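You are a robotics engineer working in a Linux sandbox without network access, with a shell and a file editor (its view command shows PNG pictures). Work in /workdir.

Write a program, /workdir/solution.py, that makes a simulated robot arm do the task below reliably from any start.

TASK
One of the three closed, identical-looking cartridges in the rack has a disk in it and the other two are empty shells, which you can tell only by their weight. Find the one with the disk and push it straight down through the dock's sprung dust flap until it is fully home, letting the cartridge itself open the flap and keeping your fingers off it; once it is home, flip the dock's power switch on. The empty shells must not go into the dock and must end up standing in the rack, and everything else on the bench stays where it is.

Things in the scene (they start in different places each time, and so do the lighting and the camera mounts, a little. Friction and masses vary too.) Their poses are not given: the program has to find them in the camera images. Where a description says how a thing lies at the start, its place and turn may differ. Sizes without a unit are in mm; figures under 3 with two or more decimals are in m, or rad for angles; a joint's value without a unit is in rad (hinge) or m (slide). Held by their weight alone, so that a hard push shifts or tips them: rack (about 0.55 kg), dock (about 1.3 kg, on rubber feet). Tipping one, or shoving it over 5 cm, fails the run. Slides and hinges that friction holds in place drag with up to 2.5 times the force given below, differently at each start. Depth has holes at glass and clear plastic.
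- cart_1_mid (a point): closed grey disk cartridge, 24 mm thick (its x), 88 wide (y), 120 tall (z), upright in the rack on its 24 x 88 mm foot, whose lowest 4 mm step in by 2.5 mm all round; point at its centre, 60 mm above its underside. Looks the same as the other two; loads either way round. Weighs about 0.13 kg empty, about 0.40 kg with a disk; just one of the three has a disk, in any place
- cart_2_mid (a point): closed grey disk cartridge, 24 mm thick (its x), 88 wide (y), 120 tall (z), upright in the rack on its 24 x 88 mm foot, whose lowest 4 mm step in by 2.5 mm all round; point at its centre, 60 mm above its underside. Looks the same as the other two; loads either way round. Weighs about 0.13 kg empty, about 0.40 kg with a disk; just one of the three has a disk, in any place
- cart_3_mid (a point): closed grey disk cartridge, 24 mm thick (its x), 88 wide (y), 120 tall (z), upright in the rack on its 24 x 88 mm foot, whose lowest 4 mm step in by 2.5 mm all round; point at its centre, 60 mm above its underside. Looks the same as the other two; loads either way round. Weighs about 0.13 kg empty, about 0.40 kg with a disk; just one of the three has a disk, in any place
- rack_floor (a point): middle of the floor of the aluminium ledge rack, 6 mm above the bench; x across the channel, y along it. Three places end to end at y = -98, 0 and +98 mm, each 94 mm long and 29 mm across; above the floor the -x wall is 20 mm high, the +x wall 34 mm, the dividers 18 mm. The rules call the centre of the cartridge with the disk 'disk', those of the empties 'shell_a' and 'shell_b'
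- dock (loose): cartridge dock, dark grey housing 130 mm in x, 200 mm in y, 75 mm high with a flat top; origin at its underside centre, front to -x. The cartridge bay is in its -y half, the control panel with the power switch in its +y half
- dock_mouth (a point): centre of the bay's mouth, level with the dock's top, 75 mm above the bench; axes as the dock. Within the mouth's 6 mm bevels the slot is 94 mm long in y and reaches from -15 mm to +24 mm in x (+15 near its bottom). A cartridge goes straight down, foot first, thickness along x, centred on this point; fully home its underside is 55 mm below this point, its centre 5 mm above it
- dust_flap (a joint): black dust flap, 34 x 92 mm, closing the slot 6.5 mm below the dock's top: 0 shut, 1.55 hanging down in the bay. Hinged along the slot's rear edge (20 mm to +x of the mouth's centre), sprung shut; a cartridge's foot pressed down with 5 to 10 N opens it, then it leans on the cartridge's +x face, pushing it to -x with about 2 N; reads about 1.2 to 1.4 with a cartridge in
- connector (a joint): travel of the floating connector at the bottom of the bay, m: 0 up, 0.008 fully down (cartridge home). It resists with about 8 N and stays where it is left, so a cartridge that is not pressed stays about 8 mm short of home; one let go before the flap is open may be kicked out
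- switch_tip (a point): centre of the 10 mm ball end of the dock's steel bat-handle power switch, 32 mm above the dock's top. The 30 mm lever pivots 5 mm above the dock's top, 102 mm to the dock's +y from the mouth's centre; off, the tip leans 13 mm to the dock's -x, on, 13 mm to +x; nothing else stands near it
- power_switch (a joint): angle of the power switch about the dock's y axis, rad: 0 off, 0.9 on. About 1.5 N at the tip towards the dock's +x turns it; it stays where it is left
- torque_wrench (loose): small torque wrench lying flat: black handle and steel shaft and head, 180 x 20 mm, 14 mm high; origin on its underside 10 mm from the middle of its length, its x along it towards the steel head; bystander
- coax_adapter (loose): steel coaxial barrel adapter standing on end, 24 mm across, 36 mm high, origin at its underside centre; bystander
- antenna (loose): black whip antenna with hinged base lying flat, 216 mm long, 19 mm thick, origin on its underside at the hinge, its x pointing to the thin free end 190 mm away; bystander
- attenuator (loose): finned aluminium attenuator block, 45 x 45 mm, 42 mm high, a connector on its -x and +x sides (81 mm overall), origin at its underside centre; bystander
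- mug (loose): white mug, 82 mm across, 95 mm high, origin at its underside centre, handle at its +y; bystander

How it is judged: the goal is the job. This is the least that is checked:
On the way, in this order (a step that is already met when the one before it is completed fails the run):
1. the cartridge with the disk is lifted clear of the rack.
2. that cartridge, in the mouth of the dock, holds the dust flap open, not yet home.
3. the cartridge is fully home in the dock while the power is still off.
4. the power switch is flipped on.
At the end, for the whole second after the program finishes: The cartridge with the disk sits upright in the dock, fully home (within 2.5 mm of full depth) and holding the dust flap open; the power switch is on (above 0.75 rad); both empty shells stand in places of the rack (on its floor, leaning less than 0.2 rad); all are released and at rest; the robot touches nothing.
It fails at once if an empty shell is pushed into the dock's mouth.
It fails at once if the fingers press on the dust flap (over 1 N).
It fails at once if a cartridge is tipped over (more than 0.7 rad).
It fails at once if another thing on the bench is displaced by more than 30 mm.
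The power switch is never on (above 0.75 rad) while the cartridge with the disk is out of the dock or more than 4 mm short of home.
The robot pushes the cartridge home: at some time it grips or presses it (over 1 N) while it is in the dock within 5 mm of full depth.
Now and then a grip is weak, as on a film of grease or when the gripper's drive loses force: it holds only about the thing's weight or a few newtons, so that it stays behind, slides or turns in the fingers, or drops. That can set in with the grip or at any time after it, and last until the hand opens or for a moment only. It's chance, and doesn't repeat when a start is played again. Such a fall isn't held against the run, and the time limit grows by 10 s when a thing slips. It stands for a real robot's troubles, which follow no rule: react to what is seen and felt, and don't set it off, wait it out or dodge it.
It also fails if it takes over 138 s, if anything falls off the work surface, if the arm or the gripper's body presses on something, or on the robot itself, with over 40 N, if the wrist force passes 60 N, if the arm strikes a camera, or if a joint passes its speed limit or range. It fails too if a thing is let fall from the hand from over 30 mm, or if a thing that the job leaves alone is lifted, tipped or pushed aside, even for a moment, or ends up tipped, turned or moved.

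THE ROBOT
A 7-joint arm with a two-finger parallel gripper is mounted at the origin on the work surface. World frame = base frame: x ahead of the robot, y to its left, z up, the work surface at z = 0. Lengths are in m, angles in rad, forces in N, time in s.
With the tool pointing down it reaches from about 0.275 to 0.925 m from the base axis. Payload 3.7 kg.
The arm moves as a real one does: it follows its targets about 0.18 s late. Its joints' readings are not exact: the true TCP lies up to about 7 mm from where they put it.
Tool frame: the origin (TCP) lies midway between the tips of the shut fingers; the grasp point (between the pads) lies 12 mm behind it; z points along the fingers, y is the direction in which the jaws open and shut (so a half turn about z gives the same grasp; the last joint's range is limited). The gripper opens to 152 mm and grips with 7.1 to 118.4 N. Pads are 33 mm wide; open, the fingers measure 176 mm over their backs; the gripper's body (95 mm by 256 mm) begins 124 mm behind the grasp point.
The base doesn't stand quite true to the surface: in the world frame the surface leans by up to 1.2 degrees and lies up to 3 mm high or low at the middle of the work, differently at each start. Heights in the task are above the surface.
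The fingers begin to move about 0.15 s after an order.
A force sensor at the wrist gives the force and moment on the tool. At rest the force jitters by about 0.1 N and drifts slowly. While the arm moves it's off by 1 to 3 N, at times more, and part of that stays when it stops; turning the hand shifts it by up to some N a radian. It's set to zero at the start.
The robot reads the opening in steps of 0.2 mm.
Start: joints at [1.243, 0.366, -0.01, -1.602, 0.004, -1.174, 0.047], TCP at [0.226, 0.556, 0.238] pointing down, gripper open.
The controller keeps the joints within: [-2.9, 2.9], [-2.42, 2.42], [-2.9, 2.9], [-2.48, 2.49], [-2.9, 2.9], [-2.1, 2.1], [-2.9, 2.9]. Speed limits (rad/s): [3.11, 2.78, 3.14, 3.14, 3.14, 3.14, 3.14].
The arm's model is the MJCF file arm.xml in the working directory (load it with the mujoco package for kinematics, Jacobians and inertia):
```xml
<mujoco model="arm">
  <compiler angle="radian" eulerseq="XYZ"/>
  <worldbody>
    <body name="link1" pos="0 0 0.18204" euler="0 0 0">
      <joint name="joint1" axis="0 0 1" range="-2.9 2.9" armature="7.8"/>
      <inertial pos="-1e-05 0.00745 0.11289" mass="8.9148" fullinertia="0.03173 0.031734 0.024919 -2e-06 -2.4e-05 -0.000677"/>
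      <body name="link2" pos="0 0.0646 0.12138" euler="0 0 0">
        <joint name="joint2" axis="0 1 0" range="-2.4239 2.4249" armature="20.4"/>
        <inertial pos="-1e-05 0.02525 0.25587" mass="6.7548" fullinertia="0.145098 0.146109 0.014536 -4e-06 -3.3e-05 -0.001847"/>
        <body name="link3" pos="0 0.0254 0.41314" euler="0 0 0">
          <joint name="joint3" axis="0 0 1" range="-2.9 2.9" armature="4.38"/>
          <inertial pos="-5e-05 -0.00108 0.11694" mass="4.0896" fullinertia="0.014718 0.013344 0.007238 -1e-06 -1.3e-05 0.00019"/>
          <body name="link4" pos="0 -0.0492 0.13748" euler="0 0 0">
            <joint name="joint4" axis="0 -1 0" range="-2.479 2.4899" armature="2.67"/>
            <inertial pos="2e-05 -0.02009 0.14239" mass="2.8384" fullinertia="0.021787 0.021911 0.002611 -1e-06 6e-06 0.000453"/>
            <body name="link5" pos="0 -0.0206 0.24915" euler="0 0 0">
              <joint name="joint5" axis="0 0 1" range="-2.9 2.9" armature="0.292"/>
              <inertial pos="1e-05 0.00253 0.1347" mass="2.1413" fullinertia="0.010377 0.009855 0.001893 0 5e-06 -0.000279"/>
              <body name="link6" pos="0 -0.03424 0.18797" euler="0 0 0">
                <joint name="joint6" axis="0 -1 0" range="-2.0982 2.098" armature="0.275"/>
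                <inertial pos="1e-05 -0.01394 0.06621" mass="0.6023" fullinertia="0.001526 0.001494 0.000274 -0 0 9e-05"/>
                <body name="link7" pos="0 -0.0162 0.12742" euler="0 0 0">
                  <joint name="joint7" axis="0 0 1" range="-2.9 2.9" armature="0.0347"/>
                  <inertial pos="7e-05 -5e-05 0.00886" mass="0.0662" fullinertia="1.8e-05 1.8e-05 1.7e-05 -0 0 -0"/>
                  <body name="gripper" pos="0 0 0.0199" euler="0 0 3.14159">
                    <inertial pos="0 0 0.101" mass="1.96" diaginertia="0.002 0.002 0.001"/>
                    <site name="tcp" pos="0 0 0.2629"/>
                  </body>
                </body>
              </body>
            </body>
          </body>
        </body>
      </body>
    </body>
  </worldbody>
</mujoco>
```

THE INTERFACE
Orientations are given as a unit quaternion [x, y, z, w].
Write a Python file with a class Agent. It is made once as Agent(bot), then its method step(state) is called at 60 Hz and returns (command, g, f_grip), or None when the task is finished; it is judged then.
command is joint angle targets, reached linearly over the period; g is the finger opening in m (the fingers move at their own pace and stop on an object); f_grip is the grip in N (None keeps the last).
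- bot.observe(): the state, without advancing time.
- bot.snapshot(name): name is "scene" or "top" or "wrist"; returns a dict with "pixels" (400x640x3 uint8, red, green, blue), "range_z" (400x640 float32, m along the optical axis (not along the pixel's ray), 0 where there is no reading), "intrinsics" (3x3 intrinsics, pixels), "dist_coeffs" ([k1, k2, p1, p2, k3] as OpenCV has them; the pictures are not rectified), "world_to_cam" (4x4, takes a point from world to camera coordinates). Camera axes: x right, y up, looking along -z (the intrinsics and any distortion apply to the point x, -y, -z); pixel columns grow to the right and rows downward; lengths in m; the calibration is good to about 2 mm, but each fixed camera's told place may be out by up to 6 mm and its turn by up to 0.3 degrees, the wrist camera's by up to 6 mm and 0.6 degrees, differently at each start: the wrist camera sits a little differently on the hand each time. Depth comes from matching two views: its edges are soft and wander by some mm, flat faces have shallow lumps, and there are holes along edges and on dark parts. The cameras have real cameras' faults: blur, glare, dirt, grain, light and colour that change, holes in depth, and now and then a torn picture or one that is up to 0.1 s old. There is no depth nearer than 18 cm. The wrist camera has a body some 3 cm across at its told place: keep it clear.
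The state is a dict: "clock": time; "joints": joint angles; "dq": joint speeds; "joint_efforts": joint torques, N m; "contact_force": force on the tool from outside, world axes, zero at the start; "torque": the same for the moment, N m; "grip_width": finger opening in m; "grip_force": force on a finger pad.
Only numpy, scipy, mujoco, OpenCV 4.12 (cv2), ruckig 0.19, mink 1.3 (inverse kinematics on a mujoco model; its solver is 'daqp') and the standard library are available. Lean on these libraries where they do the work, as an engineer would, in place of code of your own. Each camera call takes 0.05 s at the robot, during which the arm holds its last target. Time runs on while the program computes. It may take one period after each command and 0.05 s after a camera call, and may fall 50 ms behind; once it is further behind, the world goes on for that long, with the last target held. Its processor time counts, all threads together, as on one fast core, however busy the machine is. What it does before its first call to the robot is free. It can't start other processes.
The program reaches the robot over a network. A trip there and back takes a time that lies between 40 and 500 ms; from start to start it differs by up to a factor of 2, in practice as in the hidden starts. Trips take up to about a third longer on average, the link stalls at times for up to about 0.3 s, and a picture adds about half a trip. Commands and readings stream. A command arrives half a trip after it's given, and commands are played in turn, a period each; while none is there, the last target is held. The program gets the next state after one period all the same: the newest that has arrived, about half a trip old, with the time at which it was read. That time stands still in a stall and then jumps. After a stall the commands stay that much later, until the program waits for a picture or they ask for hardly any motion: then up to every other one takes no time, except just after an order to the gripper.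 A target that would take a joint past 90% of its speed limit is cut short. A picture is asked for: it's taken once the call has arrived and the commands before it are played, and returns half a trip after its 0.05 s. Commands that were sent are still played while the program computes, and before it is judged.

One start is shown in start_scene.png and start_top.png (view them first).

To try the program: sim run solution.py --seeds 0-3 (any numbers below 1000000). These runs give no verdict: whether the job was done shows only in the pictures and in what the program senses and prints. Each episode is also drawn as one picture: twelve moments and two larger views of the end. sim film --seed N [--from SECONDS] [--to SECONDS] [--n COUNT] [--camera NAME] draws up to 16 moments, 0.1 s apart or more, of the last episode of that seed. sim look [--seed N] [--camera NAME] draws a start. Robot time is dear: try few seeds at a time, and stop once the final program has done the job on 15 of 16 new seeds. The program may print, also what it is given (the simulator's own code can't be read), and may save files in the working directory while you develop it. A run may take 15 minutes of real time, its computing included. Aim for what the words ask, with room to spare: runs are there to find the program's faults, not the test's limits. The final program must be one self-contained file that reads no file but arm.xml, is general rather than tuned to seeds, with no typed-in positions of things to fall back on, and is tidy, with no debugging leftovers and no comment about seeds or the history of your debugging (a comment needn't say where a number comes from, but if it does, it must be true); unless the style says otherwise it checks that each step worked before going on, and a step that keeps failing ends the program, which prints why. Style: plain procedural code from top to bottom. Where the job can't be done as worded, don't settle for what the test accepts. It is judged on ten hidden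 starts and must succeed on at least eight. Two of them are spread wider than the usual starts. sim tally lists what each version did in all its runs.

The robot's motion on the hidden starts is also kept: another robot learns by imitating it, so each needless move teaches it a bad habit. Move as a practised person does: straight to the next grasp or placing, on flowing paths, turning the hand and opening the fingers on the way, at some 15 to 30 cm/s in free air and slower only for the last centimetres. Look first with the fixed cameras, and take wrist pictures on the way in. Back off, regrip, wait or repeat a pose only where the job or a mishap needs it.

```bash
cd /workdir; ls -la; sim --help; cat arm.xml | head -5; nproc; python -V
```

View /workdir/start_scene.png

View /workdir/start_top.png

```text
total 916
drwxr-xr-x  3 agent agent   4096 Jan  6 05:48 .
drwxr-xr-x 23 root  root    4096 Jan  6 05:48 ..
-rw-r--r--  1 agent agent   2421 Jan  1  1970 arm.xml
drwxr-xr-x  2 agent agent   4096 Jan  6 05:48 pics
-rw-r--r--  1 agent agent 576819 Jan  1  1970 start_scene.png
-rw-r--r--  1 agent agent 340456 Jan  1  1970 start_top.png
usage: sim [-h] {run,look,film,tally} ...

positional arguments:
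  {run,look,film,tally}

options:
  -h, --help            show this help message and exit
<mujoco model="arm">
  <compiler angle="radian" eulerseq="XYZ"/>
  <worldbody>
    <body name="link1" pos="0 0 0.18204" euler="0 0 0">
      <joint name="joint1" axis="0 0 1" range="-2.9 2.9" armature="7.8"/>
4
Python 3.13.15
```

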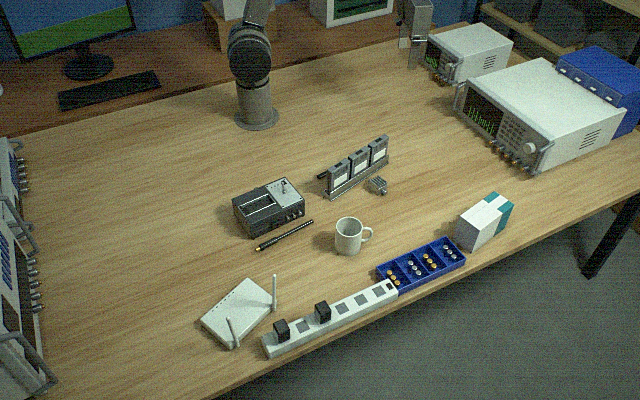

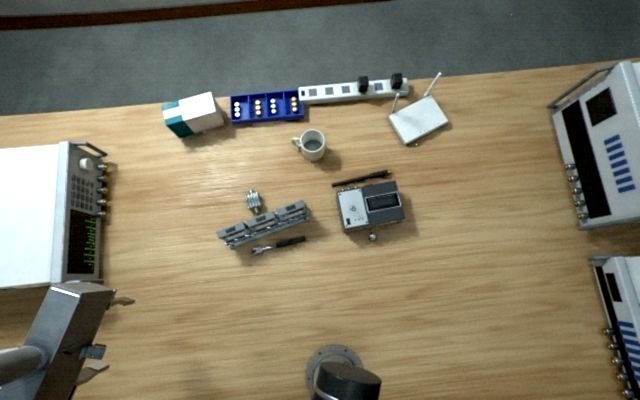

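```bash
cd /workdir; for c in run look film tally; do sim $c --help; done; ls pics; sim tally
```

```text
usage: sim run [-h] [--seeds SEEDS] [--film] program

positional arguments:
  program

options:
  -h, --help     show this help message and exit
  --seeds SEEDS
  --film
usage: sim look [-h] [--seed SEED] [--camera CAMERA]

options:
  -h, --help       show this help message and exit
  --seed SEED
  --camera CAMERA
usage: sim film [-h] [--seed SEED] [--from START] [--to STOP] [--n N]
                [--camera CAMERA]

options:
  -h, --help       show this help message and exit
  --seed SEED
  --from START
  --to STOP
  --n N
  --camera CAMERA
usage: sim tally [-h] [program]

positional arguments:
  program

options:
  -h, --help  show this help message and exit
no runs yet
```

```bash
cd /workdir; mkdir -p data; cat > grab.py <<'E'
import numpy as np, pickle, time, os
class Agent:
    def __init__(s,bot):
        s.bot=bot; s.n=0
    def step(s,st):
        out={'st':st}
        for k in ['top','scene','wrist']:
            out[k]=[]
            for i in range(2):
                out[k].append(s.bot.snapshot(k)); print(k,s.bot.observe()['clock'])
        i=len([f for f in os.listdir('data') if f.startswith('g')])
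        fn='data/g_%d.pkl'%time.time_ns()
        pickle.dump(out,open(fn,'wb')); print(fn, st)
        return None
E
sim run grab.py --seeds 0-3; ls data pics
```

```text
seed 0: ran (5.97 s)
  peaks (forces smoothed over 0.04 s; joint_speed as a share of its limit): {'wrist_N': 0.05, 'joint_speed': 0.0}
  printed:
    top 0.5167
    top 1.325
    scene 2.0417
    scene 2.7917
    wrist 3.625
    wrist 4.45
    data/g_1799214545145934702.pkl {'clock': 0.0, 'joints': array([ 1.24279788,  0.36685959, -0.00998965, -1.60257294,  0.00403323,
           -1.17370719,  0.04681008]), 'dq': array([-1.36449350e-03, -5.23131350e-04, -1.23317087e-03, -5.86953044e-05,
            7.61696971e-04,  2.39873898e-03, -1.08563650e-04]), 'joint_efforts': array([-1.16524701e-01, -6.70855619e+01, -2.55181064e+00,  2.12706718e+01,
           -1.17092475e+00, -4.43825036e-02,  3.64397094e-03]), 'contact_force': array([0., 0., 0.]), 'torque': array([-0.00136607, -0.00088362, -0.00205479]), 'grip_force': 0.0, 'grip_width': 0.15249000000000001}
seed 1: ran (4.58 s)
  peaks (forces smoothed over 0.04 s; joint_speed as a share of its limit): {'wrist_N': 0.04, 'joint_speed': 0.0}
  printed:
    top 0.3833
    top 0.875
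    scene 1.375
    scene 1.9333
    wrist 2.5667
    wrist 3.0583
    data/g_1799214543832238784.pkl {'clock': 0.0, 'joints': array([ 1.24282524,  0.36685379, -0.00999174, -1.60258658,  0.00404226,
           -1.17370483,  0.04679739]), 'dq': array([-1.05689485e-03, -6.59783349e-05,  1.26464591e-03,  3.76455821e-04,
            8.15293228e-04,  1.19903304e-03,  3.53263704e-04]), 'joint_efforts': array([-8.49698169e-01, -6.57772392e+01, -2.72986884e+00,  2.15025203e+01,
           -1.22823779e+00,  5.03614913e-02,  3.53779309e-03]), 'contact_force': array([0., 0., 0.]), 'torque': array([ 0.00202768, -0.00463924,  0.00137257]), 'grip_force': 0.0, 'grip_width': 0.15249000000000001}
seed 2: ran (3.88 s)
  peaks (forces smoothed over 0.04 s; joint_speed as a share of its limit): {'wrist_N': 0.04, 'joint_speed': 0.0}
  printed:
    top 0.3083
    top 0.725
    scene 1.1417
    scene 1.6
    wrist 2.0167
    wrist 2.45
    data/g_1799214544036819626.pkl {'clock': 0.0, 'joints': array([ 1.24280769,  0.36686846, -0.00999639, -1.60257196,  0.00402657,
           -1.17368147,  0.04680176]), 'dq': array([ 0.00073978,  0.00047746,  0.00095911, -0.00092065,  0.00046317,
           -0.00041169,  0.00051622]), 'joint_efforts': array([ 6.22246684e-02, -6.73810075e+01, -2.50865329e+00,  2.12171219e+01,
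           -1.15513335e+00, -5.69631078e-02, -6.83660679e-04]), 'contact_force': array([0., 0., 0.]), 'torque': array([ 0.00051066,  0.00266417, -0.00145101]), 'grip_force': 0.0, 'grip_width': 0.15249000000000001}
seed 3: ran (4.17 s)
  peaks (forces smoothed over 0.04 s; joint_speed as a share of its limit): {'wrist_N': 0.03, 'joint_speed': 0.0}
  printed:
    top 0.3417
    top 0.775
    scene 1.3167
    scene 1.7833
    wrist 2.2333
    wrist 2.7333
    data/g_1799214543676341983.pkl {'clock': 0.0, 'joints': array([ 1.2427768 ,  0.36686554, -0.01002104, -1.60257368,  0.00403259,
           -1.17369213,  0.04680355]), 'dq': array([ 6.58115735e-05,  7.09713261e-04, -6.80597782e-05, -9.88651632e-04,
           -3.98343651e-04, -1.11264106e-03,  3.62180685e-05]), 'joint_efforts': array([ 9.40574358e-01, -6.71838275e+01, -2.03786216e+00,  2.86427534e+01,
           -1.07068795e+00, -5.02566181e-02,  4.57337347e-03]), 'contact_force': array([0., 0., 0.]), 'torque': array([-0.00134951, -0.00187606, -0.00286883]), 'grip_force': 0.0, 'grip_width': 0.15249000000000001}
4 run
data:
g_1799214543676341983.pkl
g_1799214543832238784.pkl
g_1799214544036819626.pkl
g_1799214545145934702.pkl

pics:
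```

```bash
cd /workdir; cd data; mv g_1799214545145934702.pkl s0.pkl; mv g_1799214543832238784.pkl s1.pkl; mv g_1799214544036819626.pkl s2.pkl; mv g_1799214543676341983.pkl s3.pkl; cd ..
cat > v.py <<'E'
import pickle,numpy as np,cv2,mujoco
np.set_printoptions(precision=4,suppress=True)
m=mujoco.MjModel.from_xml_path('arm.xml');d=mujoco.MjData(m)
rows=[]
for s in range(4):
    o=pickle.load(open(f'data/s{s}.pkl','rb'))
    d.qpos[:]=o['st']['joints'];mujoco.mj_kinematics(m,d)
    T=np.eye(4);T[:3,:3]=d.site_xmat[0].reshape(3,3);T[:3,3]=d.site_xpos[0]
    r=[]
    for k in ['top','scene','wrist']:
        p=o[k][0]
        if s<2:
            print(k,p['intrinsics'],p['dist_coeffs'],np.linalg.inv(p['world_to_cam']),sep='\n')
        if k=='wrist': print('T',T,'cam in tool',np.linalg.inv(T)@np.linalg.inv(p['world_to_cam']),sep='\n')
        r.append(p['pixels'][...,::-1])
    rows.append(np.hstack(r))
cv2.imwrite('pics/a.png',np.vstack(rows))
E
python v.py
```

View /workdir/pics/a.png

```text
top
[[354.7667   0.     319.5   ]
 [  0.     354.7667 199.5   ]
 [  0.       0.       1.    ]]
[-0.05  0.06  0.    0.    0.  ]
[[-0.0255  0.9779 -0.2077  0.3018]
 [-0.9996 -0.0277 -0.0077 -0.0155]
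 [-0.0133  0.2074  0.9782  1.21  ]
 [ 0.      0.      0.      1.    ]]
scene
[[489.59   0.   316.41]
 [  0.   489.59 177.19]
 [  0.     0.     1.  ]]
[0. 0. 0. 0. 0.]
[[ 0.4645 -0.6285  0.6239  1.5467]
 [ 0.8855  0.3192 -0.3378 -0.5416]
 [ 0.0131  0.7093  0.7048  1.2441]
 [ 0.      0.      0.      1.    ]]
wrist
[[454.61   0.   323.49]
 [  0.   454.61 204.94]
 [  0.     0.     1.  ]]
[0.1122 0.     0.     0.     0.    ]
[[ 0.9267  0.3657  0.0861  0.2596]
 [-0.3757  0.9021  0.2124  0.6314]
 [ 0.     -0.2292  0.9734  0.4807]
 [ 0.      0.      0.      1.    ]]
T
[[ 0.3762  0.9265 -0.0006  0.2255]
 [ 0.9265 -0.3762 -0.0014  0.5555]
 [-0.0015 -0.0001 -1.      0.2378]
 [ 0.      0.      0.      1.    ]]
cam in tool
[[ 0.0005  0.9737  0.2277  0.0828]
 [ 1.     -0.0005 -0.0002  0.0031]
 [-0.0001  0.2277 -0.9737 -0.2431]
 [ 0.      0.      0.      1.    ]]
top
[[354.7667   0.     319.5   ]
 [  0.     354.7667 199.5   ]
 [  0.       0.       1.    ]]
[-0.05  0.06  0.    0.    0.  ]
[[-0.0402  0.979  -0.1996  0.3042]
 [-0.9992 -0.0409  0.0004  0.0099]
 [-0.0078  0.1995  0.9799  1.2322]
 [ 0.      0.      0.      1.    ]]
scene
[[489.59   0.   316.41]
 [  0.   489.59 177.19]
 [  0.     0.     1.  ]]
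[0. 0. 0. 0. 0.]
[[ 0.4802 -0.6003  0.6395  1.569 ]
 [ 0.8772  0.3298 -0.349  -0.5478]
 [-0.0014  0.7286  0.685   1.1929]
 [ 0.      0.      0.      1.    ]]
wrist
[[454.61   0.   323.49]
 [  0.   454.61 204.94]
 [  0.     0.     1.  ]]
[0.1122 0.     0.     0.     0.    ]
[[ 0.9267  0.3657  0.0861  0.2596]
 [-0.3757  0.9021  0.2125  0.6314]
 [ 0.     -0.2292  0.9734  0.4807]
 [ 0.      0.      0.      1.    ]]
T
[[ 0.3762  0.9265 -0.0006  0.2255]
 [ 0.9265 -0.3762 -0.0014  0.5555]
 [-0.0015 -0.0001 -1.      0.2378]
 [ 0.      0.      0.      1.    ]]
cam in tool
[[ 0.0005  0.9737  0.2277  0.0828]
 [ 1.     -0.0005 -0.0002  0.0031]
 [-0.0001  0.2277 -0.9737 -0.2431]
 [ 0.      0.      0.      1.    ]]
T
[[ 0.3762  0.9265 -0.0006  0.2255]
 [ 0.9265 -0.3762 -0.0014  0.5555]
 [-0.0015 -0.0001 -1.      0.2378]
 [ 0.      0.      0.      1.    ]]
cam in tool
[[ 0.0005  0.9737  0.2278  0.0828]
 [ 1.     -0.0005 -0.0002  0.0031]
 [-0.0001  0.2278 -0.9737 -0.2431]
 [ 0.      0.      0.      1.    ]]
T
[[ 0.3762  0.9265 -0.0006  0.2255]
 [ 0.9265 -0.3762 -0.0014  0.5555]
 [-0.0015 -0.0001 -1.      0.2378]
 [ 0.      0.      0.      1.    ]]
cam in tool
[[ 0.0005  0.9737  0.2277  0.0828]
 [ 1.     -0.0005 -0.0002  0.0031]
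 [-0.0001  0.2277 -0.9737 -0.2431]
 [ 0.      0.      0.      1.    ]]
```

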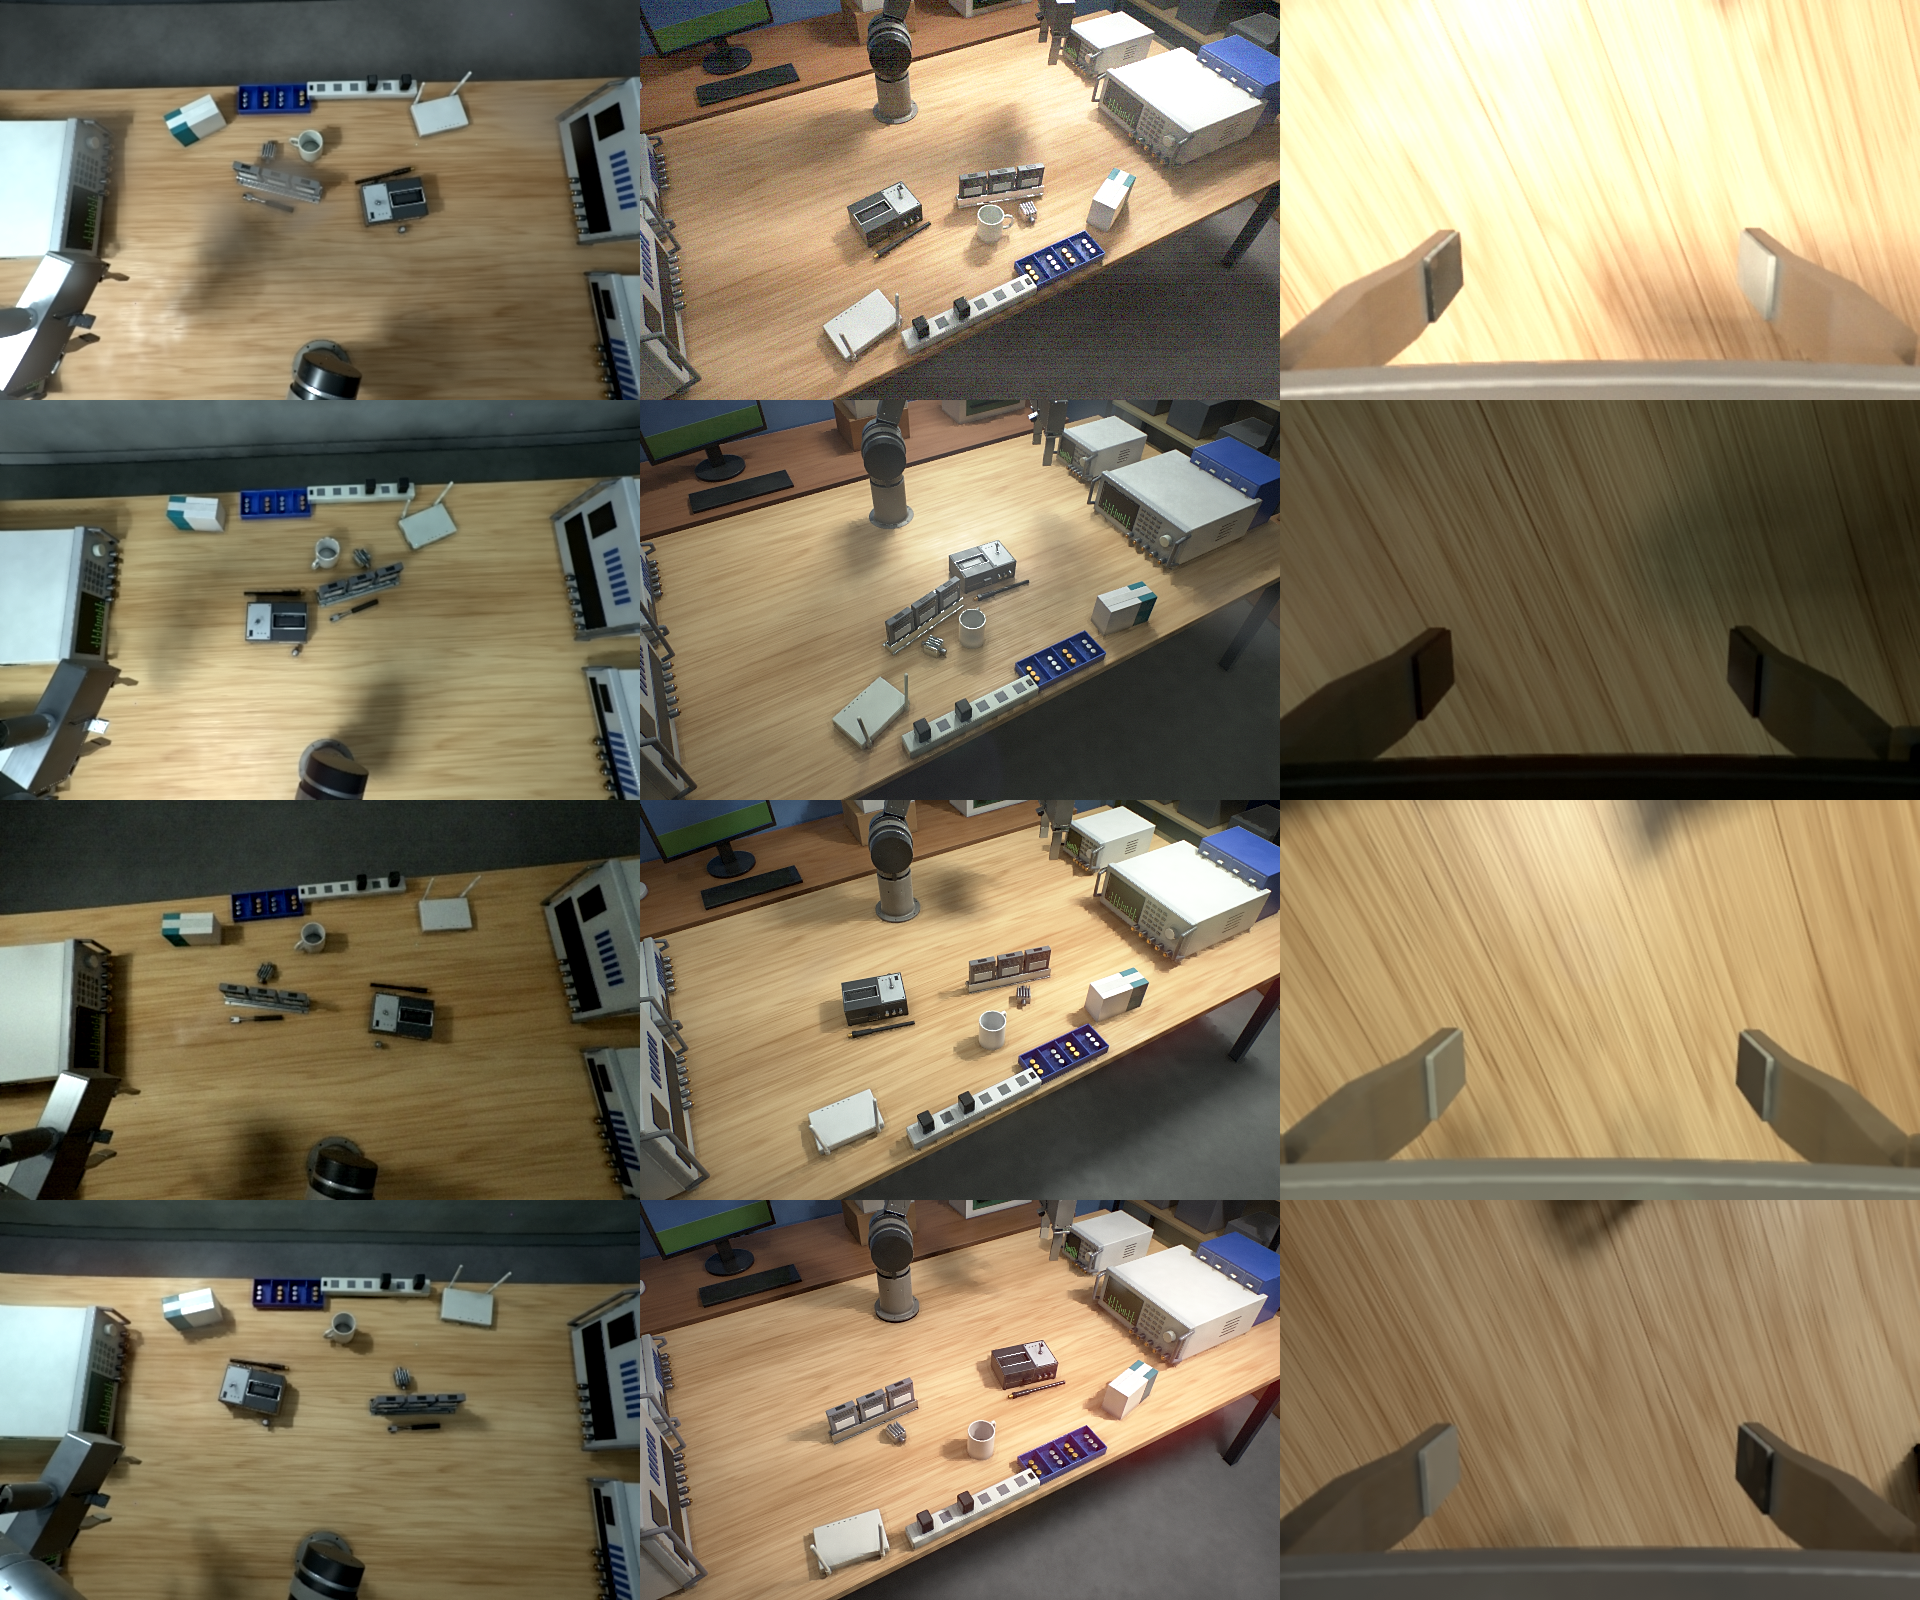

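```bash
cd /workdir; cat > u.py <<'E'
import numpy as np,cv2
def cloud(p):
    h,w=p['range_z'].shape
    uv=np.stack(np.meshgrid(np.arange(w),np.arange(h)),-1).reshape(-1,1,2).astype(np.float32)
    n=cv2.undistortPoints(uv,p['intrinsics'],np.array(p['dist_coeffs'],float)).reshape(h,w,2)
    z=p['range_z']; c=np.dstack([n[...,0]*z,-n[...,1]*z,-z])
    T=np.linalg.inv(p['world_to_cam'])
    return c@T[:3,:3].T+T[:3,3], z>0
def hcol(z,ok,lo=-.02,hi=.14):
    im=cv2.applyColorMap(np.clip((z-lo)/(hi-lo)*255,0,255).astype(np.uint8),cv2.COLORMAP_TURBO); im[~ok]=0; return im
E
cat > v.py <<'E'
import pickle,numpy as np,cv2
from u import *
rows=[]
for s in range(4):
    o=pickle.load(open(f'data/s{s}.pkl','rb'))
    r=[]
    for k,(x0,y0) in [('top',(180,100)),('scene',(160,110))]:
        p=o[k][0]; P,ok=cloud(p)
        r.append(cv2.resize(hcol(P[...,2],ok)[y0:y0+180,x0:x0+320],None,fx=2.4,fy=2.4,interpolation=cv2.INTER_NEAREST))
    p=o['wrist'][0]; r.append(cv2.resize(hcol(p['range_z'],p['range_z']>0,.18,.3),(691,432)))
    rows.append(np.hstack(r))
cv2.imwrite('pics/a.png',np.vstack(rows))
E
python v.py
```

View /workdir/pics/a.png

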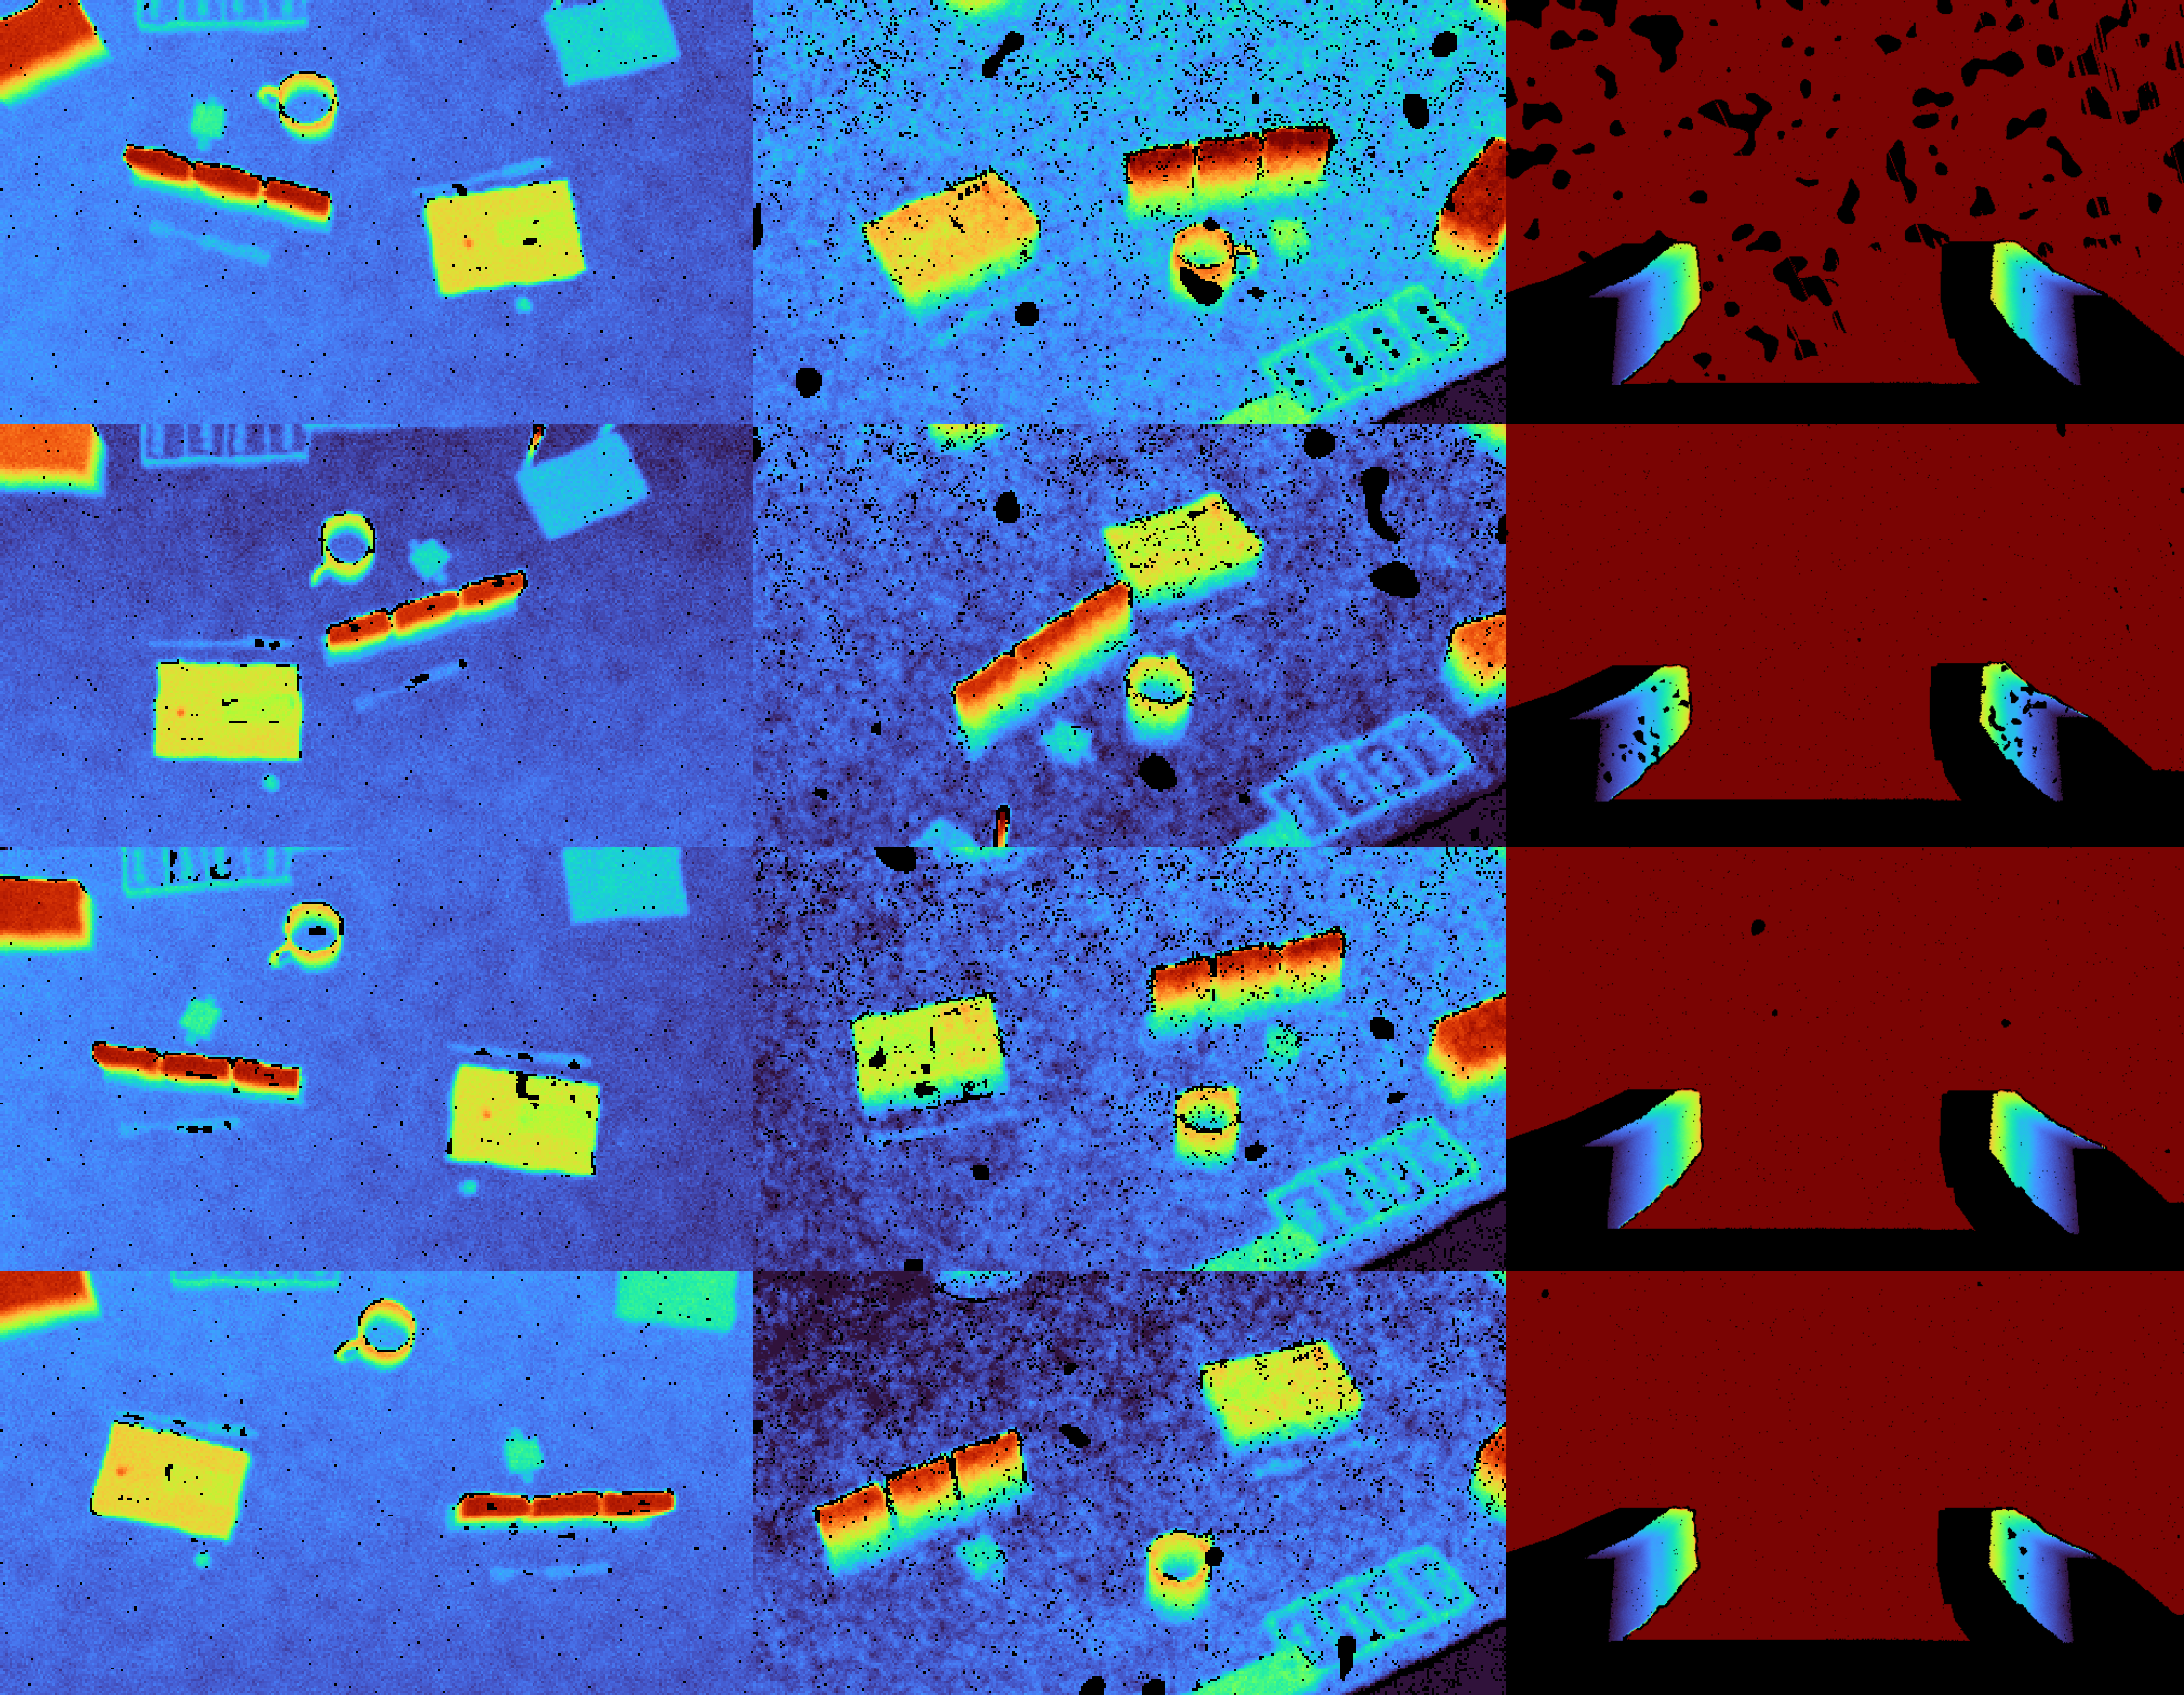

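```bash
cd /workdir; python -c "import matplotlib; print(matplotlib.__version__)"; cat >> u.py <<'E'
import mujoco
_m=mujoco.MjModel.from_xml_path('/workdir/arm.xml');_d=mujoco.MjData(_m)
def fk(q):
    _d.qpos[:]=q;mujoco.mj_kinematics(_m,_d)
    T=np.eye(4);T[:3,:3]=_d.site_xmat[0].reshape(3,3);T[:3,3]=_d.site_xpos[0];return T
def scat(sets,xr,yr,sc=5,grid=10):
    W=int((xr[1]-xr[0])*sc);H=int((yr[1]-yr[0])*sc)
    im=np.full((H,W,3),255,np.uint8)
    for g in np.arange(np.ceil(xr[0]/grid)*grid,xr[1],grid):
        x=int((g-xr[0])*sc);cv2.line(im,(x,0),(x,H),(220,220,220));cv2.putText(im,'%g'%g,(x,H-3),0,.33,(0,0,0))
    for g in np.arange(np.ceil(yr[0]/grid)*grid,yr[1],grid):
        y=H-int((g-yr[0])*sc);cv2.line(im,(0,y),(W,y),(220,220,220));cv2.putText(im,'%g'%g,(0,y),0,.33,(0,0,0))
    cols=[(255,0,0),(0,160,0),(0,0,255),(0,0,0),(200,0,200),(0,180,200)]
    for i,p in enumerate(sets):
        x=((p[:,0]-xr[0])*sc).astype(int);y=H-((p[:,1]-yr[0])*sc).astype(int)
        k=(x>=0)&(x<W)&(y>=0)&(y<H); im[y[k],x[k]]=cols[i%6]
    return im
E
cat > v.py <<'E'
import pickle,numpy as np,cv2
from u import *
S=[]
for s in range(4):
    o=pickle.load(open(f'data/s{s}.pkl','rb'))
    p=o['wrist'][0]; P,ok=cloud(p); T=fk(o['st']['joints'])
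    Q=(P[ok]-T[:3,3])@T[:3,:3]*1000
    S.append(Q[Q[:,2]<40])
a=scat([q[:,[1,2]] for q in S],(-110,110),(-80,20),7)
b=scat([q[:,[1,0]] for q in S],(-110,110),(-30,30),7)
c=np.hstack([scat([q[q[:,1]*s>0][:,[2,0]] for q in S],(-90,20),(-30,30),7) for s in (1,-1)])
cv2.imwrite('pics/a.png',np.vstack([a,b,c]))
E
python v.py
```

View /workdir/pics/a.png

```text
Traceback (most recent call last):
  File "<string>", line 1, in <module>
    import matplotlib; print(matplotlib.__version__)
    ^^^^^^^^^^^^^^^^^
ModuleNotFoundError: No module named 'matplotlib'
```

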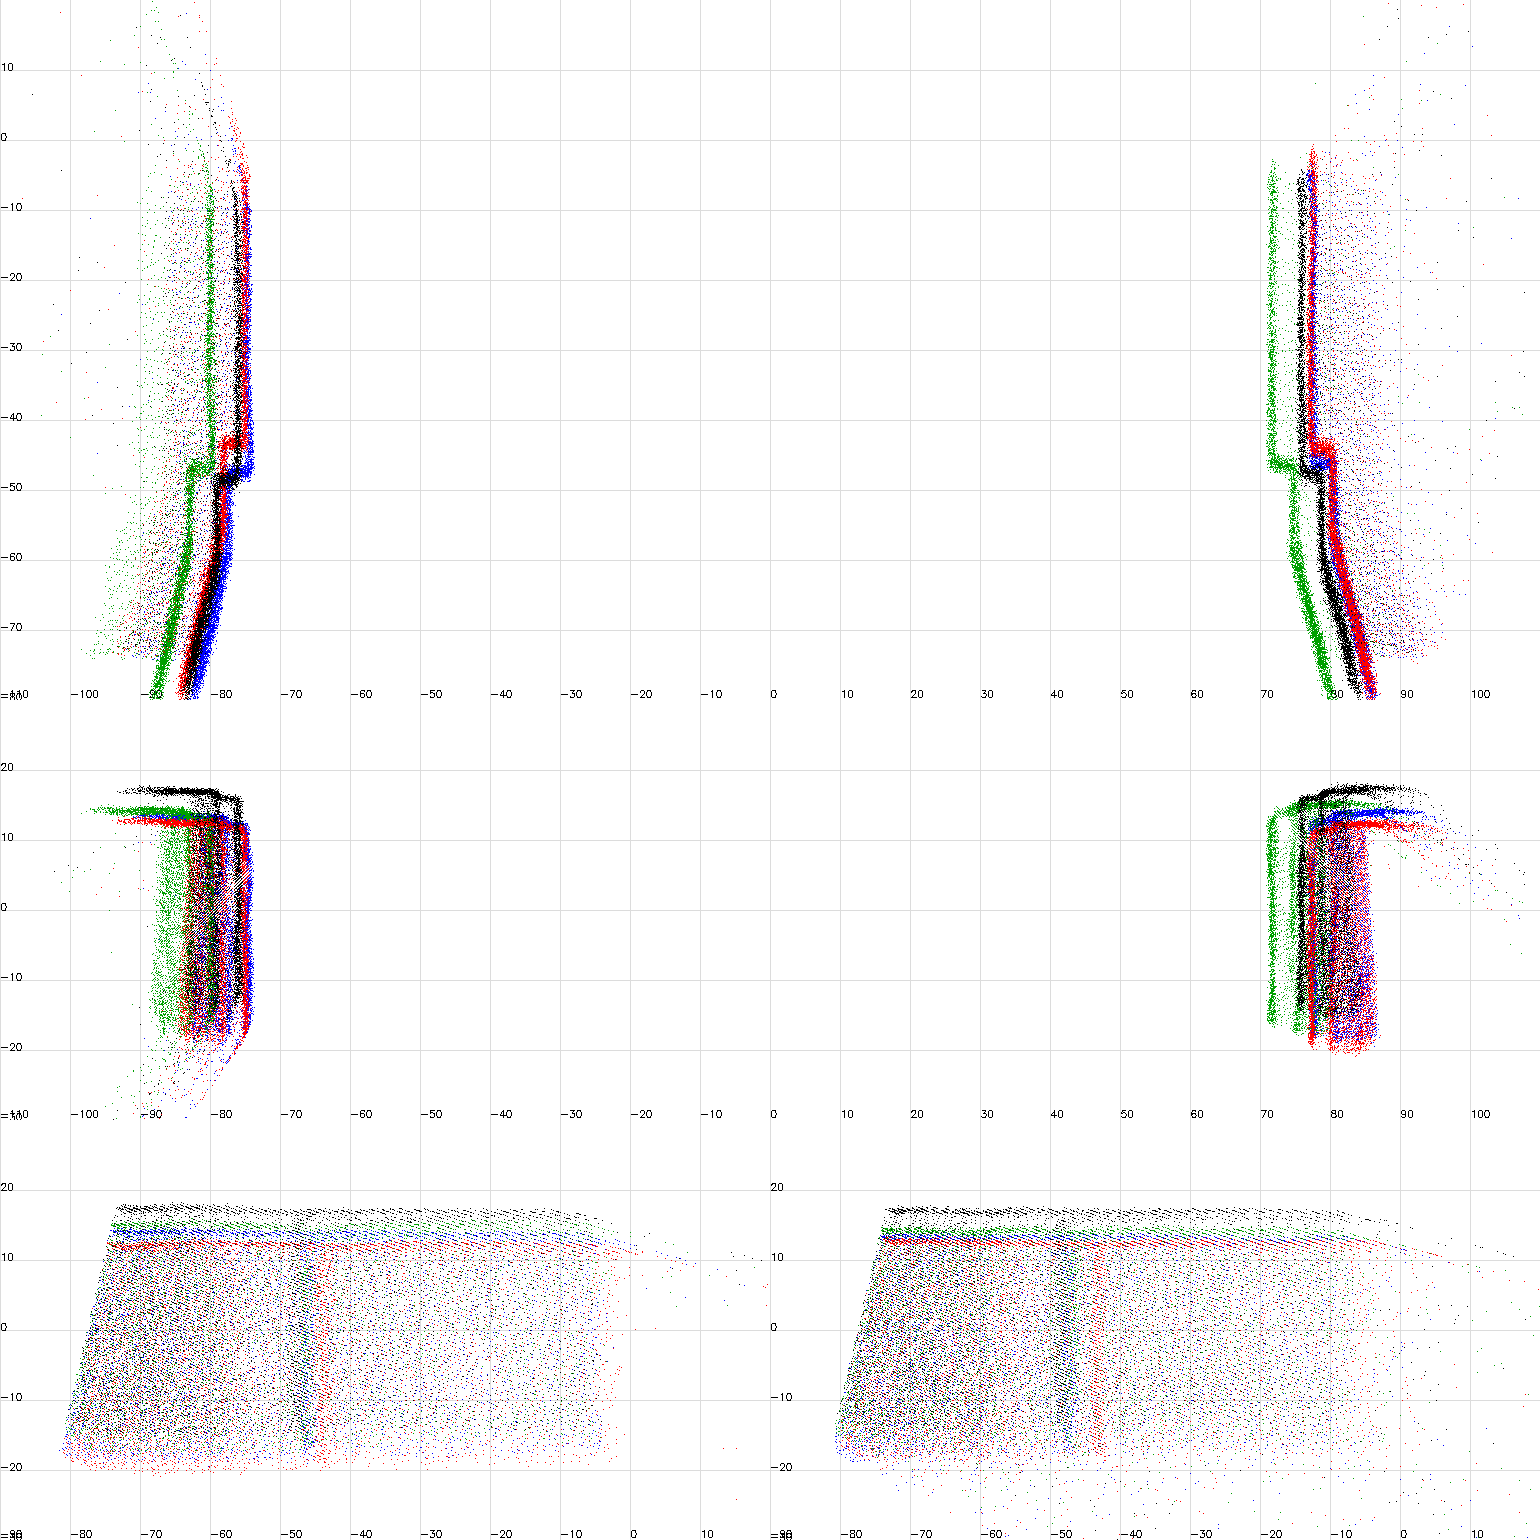

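```bash
cd /workdir; cat > core.py <<'E'
import cv2
import mink
import mujoco
import numpy as np
import ruckig
from scipy.optimize import least_squares
from scipy.spatial.transform import Rotation
from types import SimpleNamespace

cv2.setNumThreads(1)
DT = 1 / 60
MODEL = mujoco.MjModel.from_xml_path("arm.xml")

def frame(pos, yaw=0.0):
    T = np.eye(4)
    T[:3, :3] = Rotation.from_euler("z", yaw).as_matrix()
    T[:3, 3] = pos
    return T

def apply(T, pts):
    return pts @ T[:3, :3].T + T[:3, 3]

RAYS = {}
def cloud(pic):
    K = np.asarray(pic["intrinsics"], float); dist = np.asarray(pic["dist_coeffs"], float)
    key = K.tobytes() + dist.tobytes()
    if key not in RAYS:
        h, w = pic["range_z"].shape
        mx, my = cv2.initInverseRectificationMap(K, dist, None, np.eye(3), (w, h), cv2.CV_32FC1)
        RAYS[key] = np.dstack([mx, -my, -np.ones_like(mx)])
    z = pic["range_z"]
    return (RAYS[key] * z[..., None])[z > 0].astype(float)

def find_bench(pts):
    r = np.hypot(pts[:, 0], pts[:, 1])
    p = pts[(r > 0.25) & (r < 0.85) & (pts[:, 0] > 0.15) & (abs(pts[:, 2]) < 0.04)][::5]
    A = np.c_[p[:, :2], np.ones(len(p))]
    keep = np.ones(len(p), bool)
    for tol in (0.015, 0.008, 0.005, 0.005):
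        c = np.linalg.lstsq(A[keep], p[keep, 2], rcond=None)[0]
        keep = abs(A @ c - p[:, 2]) < tol
    T = np.eye(4)
    T[:3, :3] = Rotation.align_vectors([[-c[0], -c[1], 1]], [[0, 0, 1]])[0].as_matrix()
    T[2, 3] = c[2]
    return T

def find_block(pts, size, height):
    cell = 0.005; lo = np.array([0.1, -0.7]); n = (180, 280)
    ij = np.floor((pts[:, :2] - lo) / cell).astype(int)
    ok = (ij >= 0).all(1) & (ij < n).all(1)
    top = np.full(n, -1.0)
    np.maximum.at(top, tuple(ij[ok].T), pts[ok, 2])
    level = (abs(top - height) < 0.013).astype(np.float32)
    other = ((top > -1) & (level == 0)).astype(np.float32)
    high = (top > height - 0.013).astype(np.float32)
    k = int(np.hypot(*size) / 2 / cell) + 6
    gx, gy = np.mgrid[-k:k + 1, -k:k + 1] * cell
    best = (-1,)
    for yaw in np.radians(np.arange(-90, 90, 4)):
        u = abs(gx * np.cos(yaw) + gy * np.sin(yaw)) - size[0] / 2
        v = abs(-gx * np.sin(yaw) + gy * np.cos(yaw)) - size[1] / 2
        out = np.maximum(u, v)
        inside = (out < 0).astype(np.float32); ring = ((out > 0.005) & (out < 0.025)).astype(np.float32)
        s = cv2.filter2D(level - other, -1, inside / inside.sum()) - cv2.filter2D(high, -1, ring / ring.sum())
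        i = np.unravel_index(s.argmax(), n)
        if s[i] > best[0]:
            best = (s[i], lo + (np.array(i) + 0.5) * cell, yaw)
    score, xy, yaw = best
    loc = apply(np.linalg.inv(frame([*xy, height], yaw)), pts)
    p = pts[(abs(loc) < [size[0] / 2 + 0.015, size[1] / 2 + 0.015, 0.010]).all(1), :2]
    ax = np.linalg.eigh(np.cov(p.T))[1][:, 1]
    return score, xy, yaw, p.mean(0), np.arctan(-ax[0] / ax[1])

DOWN = np.diag([1.0, -1.0, -1.0, 1.0])
def tool_frame(pose):
    return frame(pose[:3], pose[3]) @ DOWN

def make_robot(bot, state):
    r = SimpleNamespace(bot=bot, state=state, q=np.array(state["joints"]), width=0.152, force=40.0, bench=np.eye(4))
    r.cfg = mink.Configuration(MODEL); r.cfg.update(r.q)
    r.task = mink.FrameTask("tcp", "site", 1.0, 0.5)
    r.posture = mink.PostureTask(MODEL, [0, 0, 0.01, 0, 0, 0, 0]); r.posture.set_target(np.zeros(7))
    r.limits = [mink.ConfigurationLimit(MODEL, min_distance_from_limits=0.03)]
    r.data = mujoco.MjData(MODEL)
    return r

def tcp(r, q):
    r.data.qpos[:] = q; mujoco.mj_kinematics(MODEL, r.data)
    T = np.eye(4); T[:3, :3] = r.data.site_xmat[0].reshape(3, 3); T[:3, 3] = r.data.site_xpos[0]
    return np.linalg.inv(r.bench) @ T

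def send(r, pose):
    r.task.set_target(mink.SE3.from_matrix(r.bench @ tool_frame(pose)))
    for _ in range(2):
        v = mink.solve_ik(r.cfg, [r.task, r.posture], DT, "daqp", 1e-6, limits=r.limits)
        r.cfg.integrate_inplace(v, DT)
    r.pose = np.array(pose)
    q = r.cfg.q
    r.q = r.q + (q - r.q) / max(1, abs(q - r.q).max() / (2.0 * DT))
    r.state = yield r.q.copy(), r.width, r.force

def wait(r, t):
    for _ in range(round(t / DT)):
        yield from send(r, r.pose)

def profile(length, speed, acc):
    inp = ruckig.InputParameter(1)
    inp.current_position = [0.0]; inp.target_position = [length]
    inp.max_velocity = [speed]; inp.max_acceleration = [acc]; inp.max_jerk = [6 * acc]
    tr = ruckig.Trajectory(1); ruckig.Ruckig(1).calculate(inp, tr)
    return np.array([tr.at_time(min(t, tr.duration))[0][0] for t in np.arange(DT, tr.duration + DT, DT)]) / length

def move(r, goal, speed=0.28):
    d = np.array(goal) - r.pose; p0 = r.pose.copy()
    L = max(np.linalg.norm(d[:3]), 0.2 * abs(d[3]), 1e-6)
    for s in profile(L, speed, 0.8):
        yield from send(r, p0 + s * d)
E
cat > rec.py <<'E'

import pickle as _pk, time as _t
class _Bot:
    def __init__(s,b,log): s.b=b; s.log=log
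    def observe(s): return s.b.observe()
    def snapshot(s,n):
        p=s.b.snapshot(n); s.log['pics'].append((n,len(s.log['steps']),p,s.b.observe())); return p
_A=Agent
LOG={'pics':[],'steps':[],'notes':[]}
class Agent:
    def __init__(s,bot):
        s.a=_A(_Bot(bot,LOG))
    def step(s,st):
        try: c=s.a.step(st)
        except Exception:
            import traceback; print(traceback.format_exc()); c=None
        LOG['steps'].append((st,c))
        if c is None:
            fn='data/r_%d.pkl'%_t.time_ns(); _pk.dump(LOG,open(fn,'wb')); print('LOG',fn)
        return c
E
cat > go.sh <<'E'
#!/bin/bash
# go.sh seeds tag files...
s=$1; tag=$2; shift; shift
cat "$@" rec.py > dev.py
sim run dev.py --seeds $s --film > out.txt 2>&1
python - $tag <<'P'
import re,os,sys
seed=None
for l in open('out.txt'):
    m=re.match(r'seed (\d+)',l)
    if m: seed=m[1]
    m=re.search(r'LOG (\S+)',l)
    if m: os.rename(m[1],f'data/{sys.argv[1]}{seed}.pkl')
    else: print(l,end='')
P
E
chmod +x go.sh
cat > v.py <<'E'
import pickle,time
from core import *
import u
np.set_printoptions(precision=4,suppress=True)
for s in range(4):
    o=pickle.load(open(f'data/s{s}.pkl','rb'))
    for k in ['top','scene']:
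        p=o[k][0]; t=time.process_time()
        P=apply(np.linalg.inv(p['world_to_cam']),cloud(p))
        B=find_bench(P); Q=apply(np.linalg.inv(B),P)
        print(s,k,B[:3,2],B[2,3]); print(find_block(Q,(.024,.284),.126));print(find_block(Q,(.13,.2),.075),time.process_time()-t)
    p=o['wrist'][0]; A,ok=u.cloud(p); print(abs(A[ok]-apply(np.linalg.inv(p['world_to_cam']),cloud(p))).max())
E
python v.py
```

```text
0 top [ 0.0009 -0.0125  0.9999] 0.003634751947135245
(np.float32(0.6813401), array([0.6175, 0.1325]), np.float64(-0.24434609527920614), array([0.6137, 0.1314]), np.float64(-0.27514090273392927))
(np.float32(0.93904704), array([ 0.5375, -0.2525]), np.float64(0.10471975511965978), array([ 0.5339, -0.2482]), np.float64(0.11435601607375284)) 1.661607884
0 scene [ 0.0053 -0.0142  0.9999] 0.015811930554782368
(np.float32(0.47604007), array([0.6125, 0.1325]), np.float64(-0.3141592653589793), array([0.6148, 0.1335]), np.float64(-0.2942405764210255))
(np.float32(0.7892343), array([ 0.5275, -0.2475]), np.float64(0.10471975511965978), array([ 0.5369, -0.2518]), np.float64(-0.0067715928512615525)) 1.6327938709999996
0.0
1 top [ 0.0184 -0.0038  0.9998] 0.006642622740406463
(np.float32(0.7528517), array([ 0.5975, -0.1275]), np.float64(0.24434609527920614), array([ 0.5943, -0.1249]), np.float64(0.25107261509952344))
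(np.float32(0.94972473), array([0.4725, 0.1575]), np.float64(-0.03490658503988659), array([0.471 , 0.1561]), np.float64(-0.0976185306542964)) 1.5898786510000003
1 scene [ 0.0138 -0.0016  0.9999] 0.003041594696699381
(np.float32(0.65483516), array([ 0.6075, -0.1375]), np.float64(0.24434609527920614), array([ 0.6116, -0.1443]), np.float64(0.2649086566882952))
(np.float32(0.651312), array([0.4825, 0.1475]), np.float64(-0.10471975511965978), array([0.489 , 0.1425]), np.float64(-0.13612478152934007)) 1.6641875859999997
0.0
2 top [-0.006  -0.0144  0.9999] -0.002278128956286774
(np.float32(0.7438948), array([0.5825, 0.1875]), np.float64(-0.24434609527920614), array([0.5788, 0.1787]), np.float64(-0.23658092467809427))
(np.float32(0.91915303), array([ 0.4625, -0.2725]), np.float64(-0.24434609527920614), array([ 0.4625, -0.2708]), np.float64(-0.24809882213247855)) 1.6569980649999998
2 scene [-0.004  -0.0195  0.9998] -0.0015746694566627032
(np.float32(0.47331214), array([0.5775, 0.1825]), np.float64(-0.24434609527920614), array([0.5812, 0.1808]), np.float64(-0.2212110191654777))
(np.float32(0.67635506), array([ 0.4625, -0.2675]), np.float64(-0.24434609527920614), array([ 0.4703, -0.2684]), np.float64(-0.2907091609226528)) 1.5858378050000006
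0.0
3 top [-0.0195 -0.0024  0.9998] -0.007770088874541119
(np.float32(0.7912088), array([ 0.5225, -0.3025]), np.float64(0.03490658503988659), array([ 0.5222, -0.2982]), np.float64(0.0467489381022785))
(np.float32(0.92538035), array([0.5575, 0.2475]), np.float64(-0.17453292519943295), array([0.5549, 0.2485]), np.float64(-0.20275702359684125)) 1.8160127359999994
3 scene [-0.0211 -0.0038  0.9998] -0.015381330642681799
(np.float32(0.48919046), array([ 0.5325, -0.3025]), np.float64(0.03490658503988659), array([ 0.5338, -0.3082]), np.float64(0.0433931463298408))
(np.float32(0.6104165), array([0.5625, 0.2475]), np.float64(-0.17453292519943295), array([0.567 , 0.2434]), np.float64(-0.2333214616084028)) 1.5539412489999993
0.0
```

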